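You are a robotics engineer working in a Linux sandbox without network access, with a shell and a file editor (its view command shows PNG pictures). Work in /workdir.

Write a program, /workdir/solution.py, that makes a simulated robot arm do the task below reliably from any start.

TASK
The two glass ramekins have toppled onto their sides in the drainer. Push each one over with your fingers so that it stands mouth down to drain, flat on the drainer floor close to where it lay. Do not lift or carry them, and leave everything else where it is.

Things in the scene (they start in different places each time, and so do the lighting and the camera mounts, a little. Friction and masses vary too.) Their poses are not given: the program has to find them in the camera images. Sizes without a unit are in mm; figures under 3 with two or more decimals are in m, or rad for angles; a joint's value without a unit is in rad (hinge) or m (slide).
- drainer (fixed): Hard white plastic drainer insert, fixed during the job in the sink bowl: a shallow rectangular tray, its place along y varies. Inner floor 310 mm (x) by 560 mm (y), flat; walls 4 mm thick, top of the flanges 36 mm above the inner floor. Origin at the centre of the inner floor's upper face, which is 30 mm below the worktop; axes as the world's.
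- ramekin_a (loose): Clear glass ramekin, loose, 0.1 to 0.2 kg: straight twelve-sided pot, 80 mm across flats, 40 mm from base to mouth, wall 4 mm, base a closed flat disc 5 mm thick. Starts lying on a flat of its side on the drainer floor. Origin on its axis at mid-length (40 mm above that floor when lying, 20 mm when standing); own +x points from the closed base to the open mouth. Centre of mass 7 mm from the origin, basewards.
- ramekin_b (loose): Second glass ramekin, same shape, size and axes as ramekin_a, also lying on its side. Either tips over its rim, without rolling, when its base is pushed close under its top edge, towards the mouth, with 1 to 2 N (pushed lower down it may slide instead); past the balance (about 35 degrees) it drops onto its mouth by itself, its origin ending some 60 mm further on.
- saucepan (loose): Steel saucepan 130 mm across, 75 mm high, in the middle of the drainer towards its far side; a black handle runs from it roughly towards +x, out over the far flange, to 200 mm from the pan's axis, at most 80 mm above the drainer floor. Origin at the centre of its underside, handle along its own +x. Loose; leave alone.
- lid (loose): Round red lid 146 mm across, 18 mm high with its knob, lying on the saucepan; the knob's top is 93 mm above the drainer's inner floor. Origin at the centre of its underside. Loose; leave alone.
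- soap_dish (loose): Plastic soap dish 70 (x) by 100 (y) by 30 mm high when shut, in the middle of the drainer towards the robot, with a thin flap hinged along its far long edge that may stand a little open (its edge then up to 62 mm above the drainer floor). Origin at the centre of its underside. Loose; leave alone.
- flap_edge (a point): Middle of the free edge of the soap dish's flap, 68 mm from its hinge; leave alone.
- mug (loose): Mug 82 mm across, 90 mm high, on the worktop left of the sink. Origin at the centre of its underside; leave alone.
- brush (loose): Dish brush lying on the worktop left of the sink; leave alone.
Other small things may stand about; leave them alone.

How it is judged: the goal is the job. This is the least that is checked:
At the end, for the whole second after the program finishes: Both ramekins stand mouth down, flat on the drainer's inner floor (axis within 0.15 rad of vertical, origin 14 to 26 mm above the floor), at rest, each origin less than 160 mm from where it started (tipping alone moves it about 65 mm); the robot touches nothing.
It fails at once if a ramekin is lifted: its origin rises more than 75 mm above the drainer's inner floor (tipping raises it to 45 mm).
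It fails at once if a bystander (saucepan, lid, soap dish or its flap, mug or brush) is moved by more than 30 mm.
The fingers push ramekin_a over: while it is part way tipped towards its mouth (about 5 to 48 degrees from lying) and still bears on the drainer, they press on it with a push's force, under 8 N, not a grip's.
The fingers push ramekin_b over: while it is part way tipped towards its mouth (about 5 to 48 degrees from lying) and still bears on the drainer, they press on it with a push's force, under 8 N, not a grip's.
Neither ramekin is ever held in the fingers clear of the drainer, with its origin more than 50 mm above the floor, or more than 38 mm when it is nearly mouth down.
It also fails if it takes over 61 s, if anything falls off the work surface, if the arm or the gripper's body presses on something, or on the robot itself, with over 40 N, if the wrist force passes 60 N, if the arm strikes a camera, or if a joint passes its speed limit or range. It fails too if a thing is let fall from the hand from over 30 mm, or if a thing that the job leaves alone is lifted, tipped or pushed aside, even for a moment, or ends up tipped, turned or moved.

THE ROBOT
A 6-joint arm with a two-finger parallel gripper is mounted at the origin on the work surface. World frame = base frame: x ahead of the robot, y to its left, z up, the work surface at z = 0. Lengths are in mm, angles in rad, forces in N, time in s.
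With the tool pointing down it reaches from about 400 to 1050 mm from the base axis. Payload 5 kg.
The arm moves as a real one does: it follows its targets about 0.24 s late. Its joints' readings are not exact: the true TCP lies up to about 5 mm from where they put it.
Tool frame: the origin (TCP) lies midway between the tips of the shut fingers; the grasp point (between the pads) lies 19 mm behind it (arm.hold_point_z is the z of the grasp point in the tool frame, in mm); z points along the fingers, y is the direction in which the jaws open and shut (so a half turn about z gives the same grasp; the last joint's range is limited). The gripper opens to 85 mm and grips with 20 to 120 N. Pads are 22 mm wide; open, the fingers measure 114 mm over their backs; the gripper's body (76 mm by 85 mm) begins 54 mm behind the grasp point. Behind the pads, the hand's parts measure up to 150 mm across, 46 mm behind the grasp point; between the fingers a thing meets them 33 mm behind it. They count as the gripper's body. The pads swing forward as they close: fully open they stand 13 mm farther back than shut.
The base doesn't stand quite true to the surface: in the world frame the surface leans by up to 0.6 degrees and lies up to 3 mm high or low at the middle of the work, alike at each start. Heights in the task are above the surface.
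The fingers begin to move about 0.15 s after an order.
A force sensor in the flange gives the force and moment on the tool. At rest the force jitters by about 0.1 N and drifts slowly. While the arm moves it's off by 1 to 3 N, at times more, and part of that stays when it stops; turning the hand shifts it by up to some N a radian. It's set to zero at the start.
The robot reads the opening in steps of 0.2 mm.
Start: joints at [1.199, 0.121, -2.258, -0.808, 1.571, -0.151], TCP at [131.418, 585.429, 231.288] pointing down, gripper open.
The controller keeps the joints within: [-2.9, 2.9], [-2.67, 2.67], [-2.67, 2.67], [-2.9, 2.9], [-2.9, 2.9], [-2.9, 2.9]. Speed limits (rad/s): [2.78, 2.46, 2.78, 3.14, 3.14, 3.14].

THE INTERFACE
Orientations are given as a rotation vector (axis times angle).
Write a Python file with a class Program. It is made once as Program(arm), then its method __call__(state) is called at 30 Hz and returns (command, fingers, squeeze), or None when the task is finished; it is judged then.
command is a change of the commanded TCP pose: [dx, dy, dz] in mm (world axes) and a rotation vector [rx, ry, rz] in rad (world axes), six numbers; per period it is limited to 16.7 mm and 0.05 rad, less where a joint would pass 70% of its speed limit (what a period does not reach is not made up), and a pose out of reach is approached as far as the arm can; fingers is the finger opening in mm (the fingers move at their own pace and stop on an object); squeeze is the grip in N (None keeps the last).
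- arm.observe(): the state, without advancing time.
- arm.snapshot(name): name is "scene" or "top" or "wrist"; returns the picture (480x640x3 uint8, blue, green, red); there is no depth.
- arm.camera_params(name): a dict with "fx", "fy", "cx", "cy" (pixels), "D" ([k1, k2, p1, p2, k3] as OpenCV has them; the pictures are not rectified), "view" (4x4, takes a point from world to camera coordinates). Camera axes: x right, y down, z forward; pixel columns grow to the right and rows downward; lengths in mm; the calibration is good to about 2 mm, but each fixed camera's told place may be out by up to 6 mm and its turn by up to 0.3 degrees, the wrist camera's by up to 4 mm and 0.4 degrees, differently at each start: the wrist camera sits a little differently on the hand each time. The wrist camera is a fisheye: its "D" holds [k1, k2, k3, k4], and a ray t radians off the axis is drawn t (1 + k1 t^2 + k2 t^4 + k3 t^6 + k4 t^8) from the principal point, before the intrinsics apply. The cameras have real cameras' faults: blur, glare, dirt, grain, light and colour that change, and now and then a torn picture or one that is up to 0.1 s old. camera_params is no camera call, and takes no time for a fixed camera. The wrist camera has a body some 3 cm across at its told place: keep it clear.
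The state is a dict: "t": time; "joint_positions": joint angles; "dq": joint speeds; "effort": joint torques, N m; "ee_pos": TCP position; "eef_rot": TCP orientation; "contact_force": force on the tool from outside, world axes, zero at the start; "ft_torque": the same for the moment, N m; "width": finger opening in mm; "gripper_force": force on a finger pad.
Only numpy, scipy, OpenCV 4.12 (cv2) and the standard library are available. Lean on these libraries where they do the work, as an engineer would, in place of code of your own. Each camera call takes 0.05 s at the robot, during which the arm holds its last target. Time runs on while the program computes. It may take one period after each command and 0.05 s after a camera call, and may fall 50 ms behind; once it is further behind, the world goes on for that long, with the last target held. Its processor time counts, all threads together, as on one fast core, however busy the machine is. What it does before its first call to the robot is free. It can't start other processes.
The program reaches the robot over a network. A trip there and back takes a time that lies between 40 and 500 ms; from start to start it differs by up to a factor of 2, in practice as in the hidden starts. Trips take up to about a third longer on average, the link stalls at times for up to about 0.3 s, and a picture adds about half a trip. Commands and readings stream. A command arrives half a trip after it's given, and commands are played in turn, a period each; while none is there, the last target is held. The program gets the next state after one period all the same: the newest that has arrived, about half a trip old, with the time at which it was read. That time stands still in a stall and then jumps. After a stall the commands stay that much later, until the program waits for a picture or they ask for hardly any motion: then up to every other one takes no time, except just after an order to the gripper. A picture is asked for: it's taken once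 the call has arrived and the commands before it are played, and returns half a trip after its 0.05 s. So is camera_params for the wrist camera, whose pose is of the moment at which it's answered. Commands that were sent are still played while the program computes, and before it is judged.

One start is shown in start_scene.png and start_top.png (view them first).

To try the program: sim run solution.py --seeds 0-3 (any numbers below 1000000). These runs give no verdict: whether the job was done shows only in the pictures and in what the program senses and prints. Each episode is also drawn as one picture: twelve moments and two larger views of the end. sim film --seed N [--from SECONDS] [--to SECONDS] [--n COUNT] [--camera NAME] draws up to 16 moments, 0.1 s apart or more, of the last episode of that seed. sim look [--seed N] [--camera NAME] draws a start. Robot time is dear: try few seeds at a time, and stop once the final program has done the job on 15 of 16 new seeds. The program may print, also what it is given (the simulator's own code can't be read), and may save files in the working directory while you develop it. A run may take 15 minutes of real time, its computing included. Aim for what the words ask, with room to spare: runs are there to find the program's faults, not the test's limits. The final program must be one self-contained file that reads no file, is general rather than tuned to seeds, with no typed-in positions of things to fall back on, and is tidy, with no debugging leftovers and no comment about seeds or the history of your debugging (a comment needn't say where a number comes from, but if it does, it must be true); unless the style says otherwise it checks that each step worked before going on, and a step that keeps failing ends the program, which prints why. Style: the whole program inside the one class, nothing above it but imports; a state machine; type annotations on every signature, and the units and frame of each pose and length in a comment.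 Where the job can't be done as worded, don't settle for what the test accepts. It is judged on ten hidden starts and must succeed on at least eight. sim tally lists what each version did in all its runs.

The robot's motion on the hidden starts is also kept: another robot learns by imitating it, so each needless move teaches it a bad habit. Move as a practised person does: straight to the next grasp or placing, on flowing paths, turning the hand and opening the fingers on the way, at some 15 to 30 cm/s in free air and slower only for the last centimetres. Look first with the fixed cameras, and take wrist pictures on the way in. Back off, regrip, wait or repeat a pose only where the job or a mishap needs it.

View /workdir/start_scene.png

View /workdir/start_top.png

```bash
cd /workdir; ls -la; sim --help; sim run --help; sim look --help; sim film --help; nproc; python3 -c "import scipy,numpy,sys;print(scipy.__version__,numpy.__version__,sys.version)"
```

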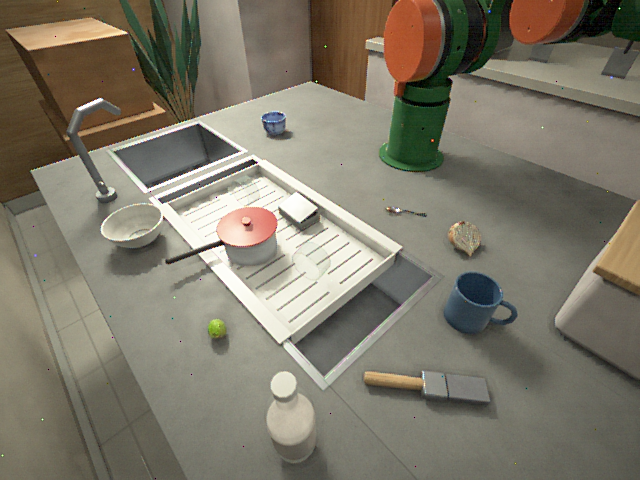

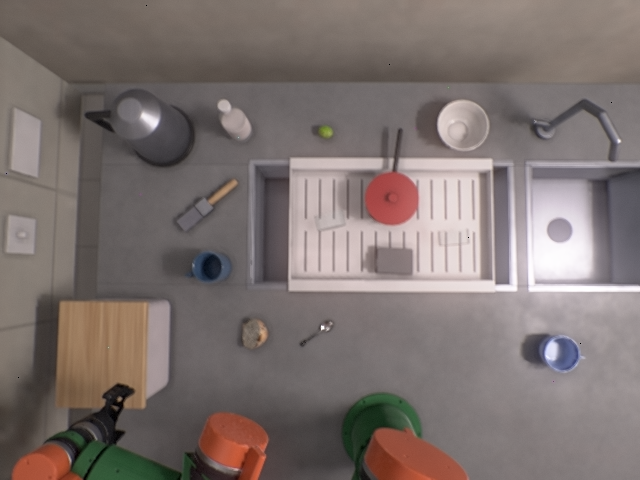

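```text
total 792
drwxr-xr-x  3 agent agent   4096 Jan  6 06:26 .
drwxr-xr-x 23 root  root    4096 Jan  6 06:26 ..
drwxr-xr-x  2 agent agent   4096 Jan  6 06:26 pics
-rw-r--r--  1 agent agent 466383 Jan  1  1970 start_scene.png
-rw-r--r--  1 agent agent 330112 Jan  1  1970 start_top.png
usage: sim [-h] {run,look,film,tally} ...

positional arguments:
  {run,look,film,tally}

options:
  -h, --help            show this help message and exit
usage: sim run [-h] [--seeds SEEDS] [--film] program

positional arguments:
  program

options:
  -h, --help     show this help message and exit
  --seeds SEEDS
  --film
usage: sim look [-h] [--seed SEED] [--camera CAMERA]

options:
  -h, --help       show this help message and exit
  --seed SEED
  --camera CAMERA
usage: sim film [-h] [--seed SEED] [--from START] [--to STOP] [--n N]
                [--camera CAMERA]

options:
  -h, --help       show this help message and exit
  --seed SEED
  --from START
  --to STOP
  --n N
  --camera CAMERA
4
1.16.1 2.3.5 3.13.15 (main, Aug  5 2026, 12:25:43) [GCC 15.3.0]
```

```bash
cd /workdir; mkdir -p data; cat > probe.py <<'E'
import numpy as np, cv2, pickle, time, os
class Program:
    def __init__(s, arm):
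        s.arm=arm
        d={'state':arm.observe(),'hold':arm.hold_point_z}
        for n in ['top','scene','wrist']:
            d[n]=[arm.snapshot(n) for _ in range(3 if n!='wrist' else 1)]
            d[n+'_p']=arm.camera_params(n)
            print(n,arm.observe()['t'])
        k=len(os.listdir('/workdir/data'))
        pickle.dump(d,open('/workdir/data/p%d.pkl'%k,'wb'))
        if k==0:
            print({a:b for a,b in d.items() if a not in ('top','scene','wrist')}); print(dir(arm))
    def __call__(s,st):
        return None
E
time sim run probe.py --seeds 0-5; ls data pics
```

```text
seed 0: ran (2.43 s)
  peaks (forces smoothed over 0.04 s; joint_speed as a share of its limit): {'wrist_N': 0.03, 'joint_speed': 0.0}
  printed:
    top 0.4583
    scene 0.8917
    wrist 1.1
    {'state': {'t': 0.0, 'joint_positions': array([ 1.19889689,  0.12126791, -2.25866138, -0.80800173,  1.57080092,
           -0.15111778]), 'dq': array([ 0.00042633, -0.00020732, -0.00091563, -0.00018704, -0.00065185,
           -0.00017315]), 'effort': array([-3.44886614e-01, -5.24885356e+01,  3.18696598e+01, -8.36170223e+00,
           -1.28968282e-02,  4.46107162e-03]), 'ee_pos': array([131.2745102 , 585.05743542, 230.74745746]), 'eef_rot': array([ 2.45220983e+00,  1.96283943e+00, -1.54195663e-03]), 'contact_force': array([0., 0., 0.]), 'ft_torque': array([-4.56221050e-05, -6.41917592e-04,  3.88302627e-04]), 'gripper_force': 0.0, 'width': 85.491}, 'hold': -18.700000000000003, 'top_p': {'fx': 431.4, 'fy': 430.9333333333333, 'cx': 329.1466666666667, 'cy': 240.1, 'D': array([-5.457e-02,  6.415e-02,  2.800e-04, -1.000e-05, -2.073e-02]), 'view': array([[-7.33102210e-03, -9.99972551e-01,  1.07375955e-03,
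             1.34526219e+02],
           [-9.95670394e-01,  7.19996879e-03, -9.26748444e-02,
             5.43928499e+02],
           [ 9.26645696e-02, -1.74851193e-03, -9.95695847e-01,
             1.13332168e+03],
           [ 0.00000000e+00,  0.00000000e+00,  0.00000000e+00,
             1.00000000e+00]])}, 'scene_p': {'fx': 327.9555555555555, 'fy': 327.9555555555555, 'cx': 319.5, 'cy': 239.5, 'D': array([-0.0058,  0.0002,  0.    ,  0.    ,  0.    ]), 'view': array([[-7.41706991e-01,  6.70562180e-01,  1.47343881e-02,
             2.94574311e+02],
           [ 4.56420492e-01,  5.20698969e-01, -7.21493533e-01,
            -2.92448648e+02],
           [-4.91478457e-01, -5.28411721e-01, -6.92264386e-01,
             1.13848202e+03],
           [ 0.00000000e+00,  0.00000000e+00,  0.00000000e+00,
             1.00000000e+00]])}, 'wrist_p': {'fx': 247.14000000000001, 'fy': 247.24400000000003, 'cx': 317.41999999999996, 'cy': 241.988, 'D': array([-0.0218 ,  0.00162, -0.00095, -0.00025]), 'view': array([[ 9.75917564e-01, -2.18138146e-01, -8.10711364e-04,
            -3.93060242e+00],
           [-2.07561315e-01, -9.29728866e-01,  3.04175174e-01,
             5.32461615e+02],
           [-6.71059503e-02, -2.96681622e-01, -9.52615771e-01,
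             5.62774719e+02],
           [ 0.00000000e+00,  0.00000000e+00,  0.00000000e+00,
             1.00000000e+00]])}}
    ['PlanningError', '__class__', '__delattr__', '__dict__', '__dir__', '__doc__', '__eq__', '__format__', '__ge__', '__getattribute__', '__getstate__', '__gt__', '__hash__', '__init__', '__init_subclass__', '__le__', '__lt__', '__module__', '__ne__', '__new__', '__reduce__', '__reduce_ex__', '__repr__', '__setattr__', '__sizeof__', '__str__', '__subclasshook__', '__weakref__', 'camera_params', 'hold_point_z', 'observe', 'snapshot']
seed 1: ran (2.68 s)
  peaks (forces smoothed over 0.04 s; joint_speed as a share of its limit): {'wrist_N': 0.03, 'joint_speed': 0.0}
  printed:
    top 0.5
    scene 1.05
    wrist 1.3333
seed 2: ran (2.71 s)
  peaks (forces smoothed over 0.04 s; joint_speed as a share of its limit): {'wrist_N': 0.03, 'joint_speed': 0.0}
  printed:
    top 0.5833
    scene 1.1167
    wrist 1.375
seed 3: ran (2.48 s)
  peaks (forces smoothed over 0.04 s; joint_speed as a share of its limit): {'wrist_N': 0.03, 'joint_speed': 0.0}
  printed:
    top 0.4333
    scene 0.9167
    wrist 1.15
seed 4: ran (2.74 s)
  peaks (forces smoothed over 0.04 s; joint_speed as a share of its limit): {'wrist_N': 0.03, 'joint_speed': 0.0}
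  printed:
    top 0.5
    scene 1.075
    wrist 1.4
seed 5: ran (2.86 s)
  peaks (forces smoothed over 0.04 s; joint_speed as a share of its limit): {'wrist_N': 0.03, 'joint_speed': 0.0}
  printed:
    top 0.6667
    scene 1.225
    wrist 1.5167
6 run
data:
p0.pkl
p1.pkl
p2.pkl
p3.pkl
p4.pkl
p5.pkl

pics:

real	0m12.266s
user	0m0.008s
sys	0m0.016s
```

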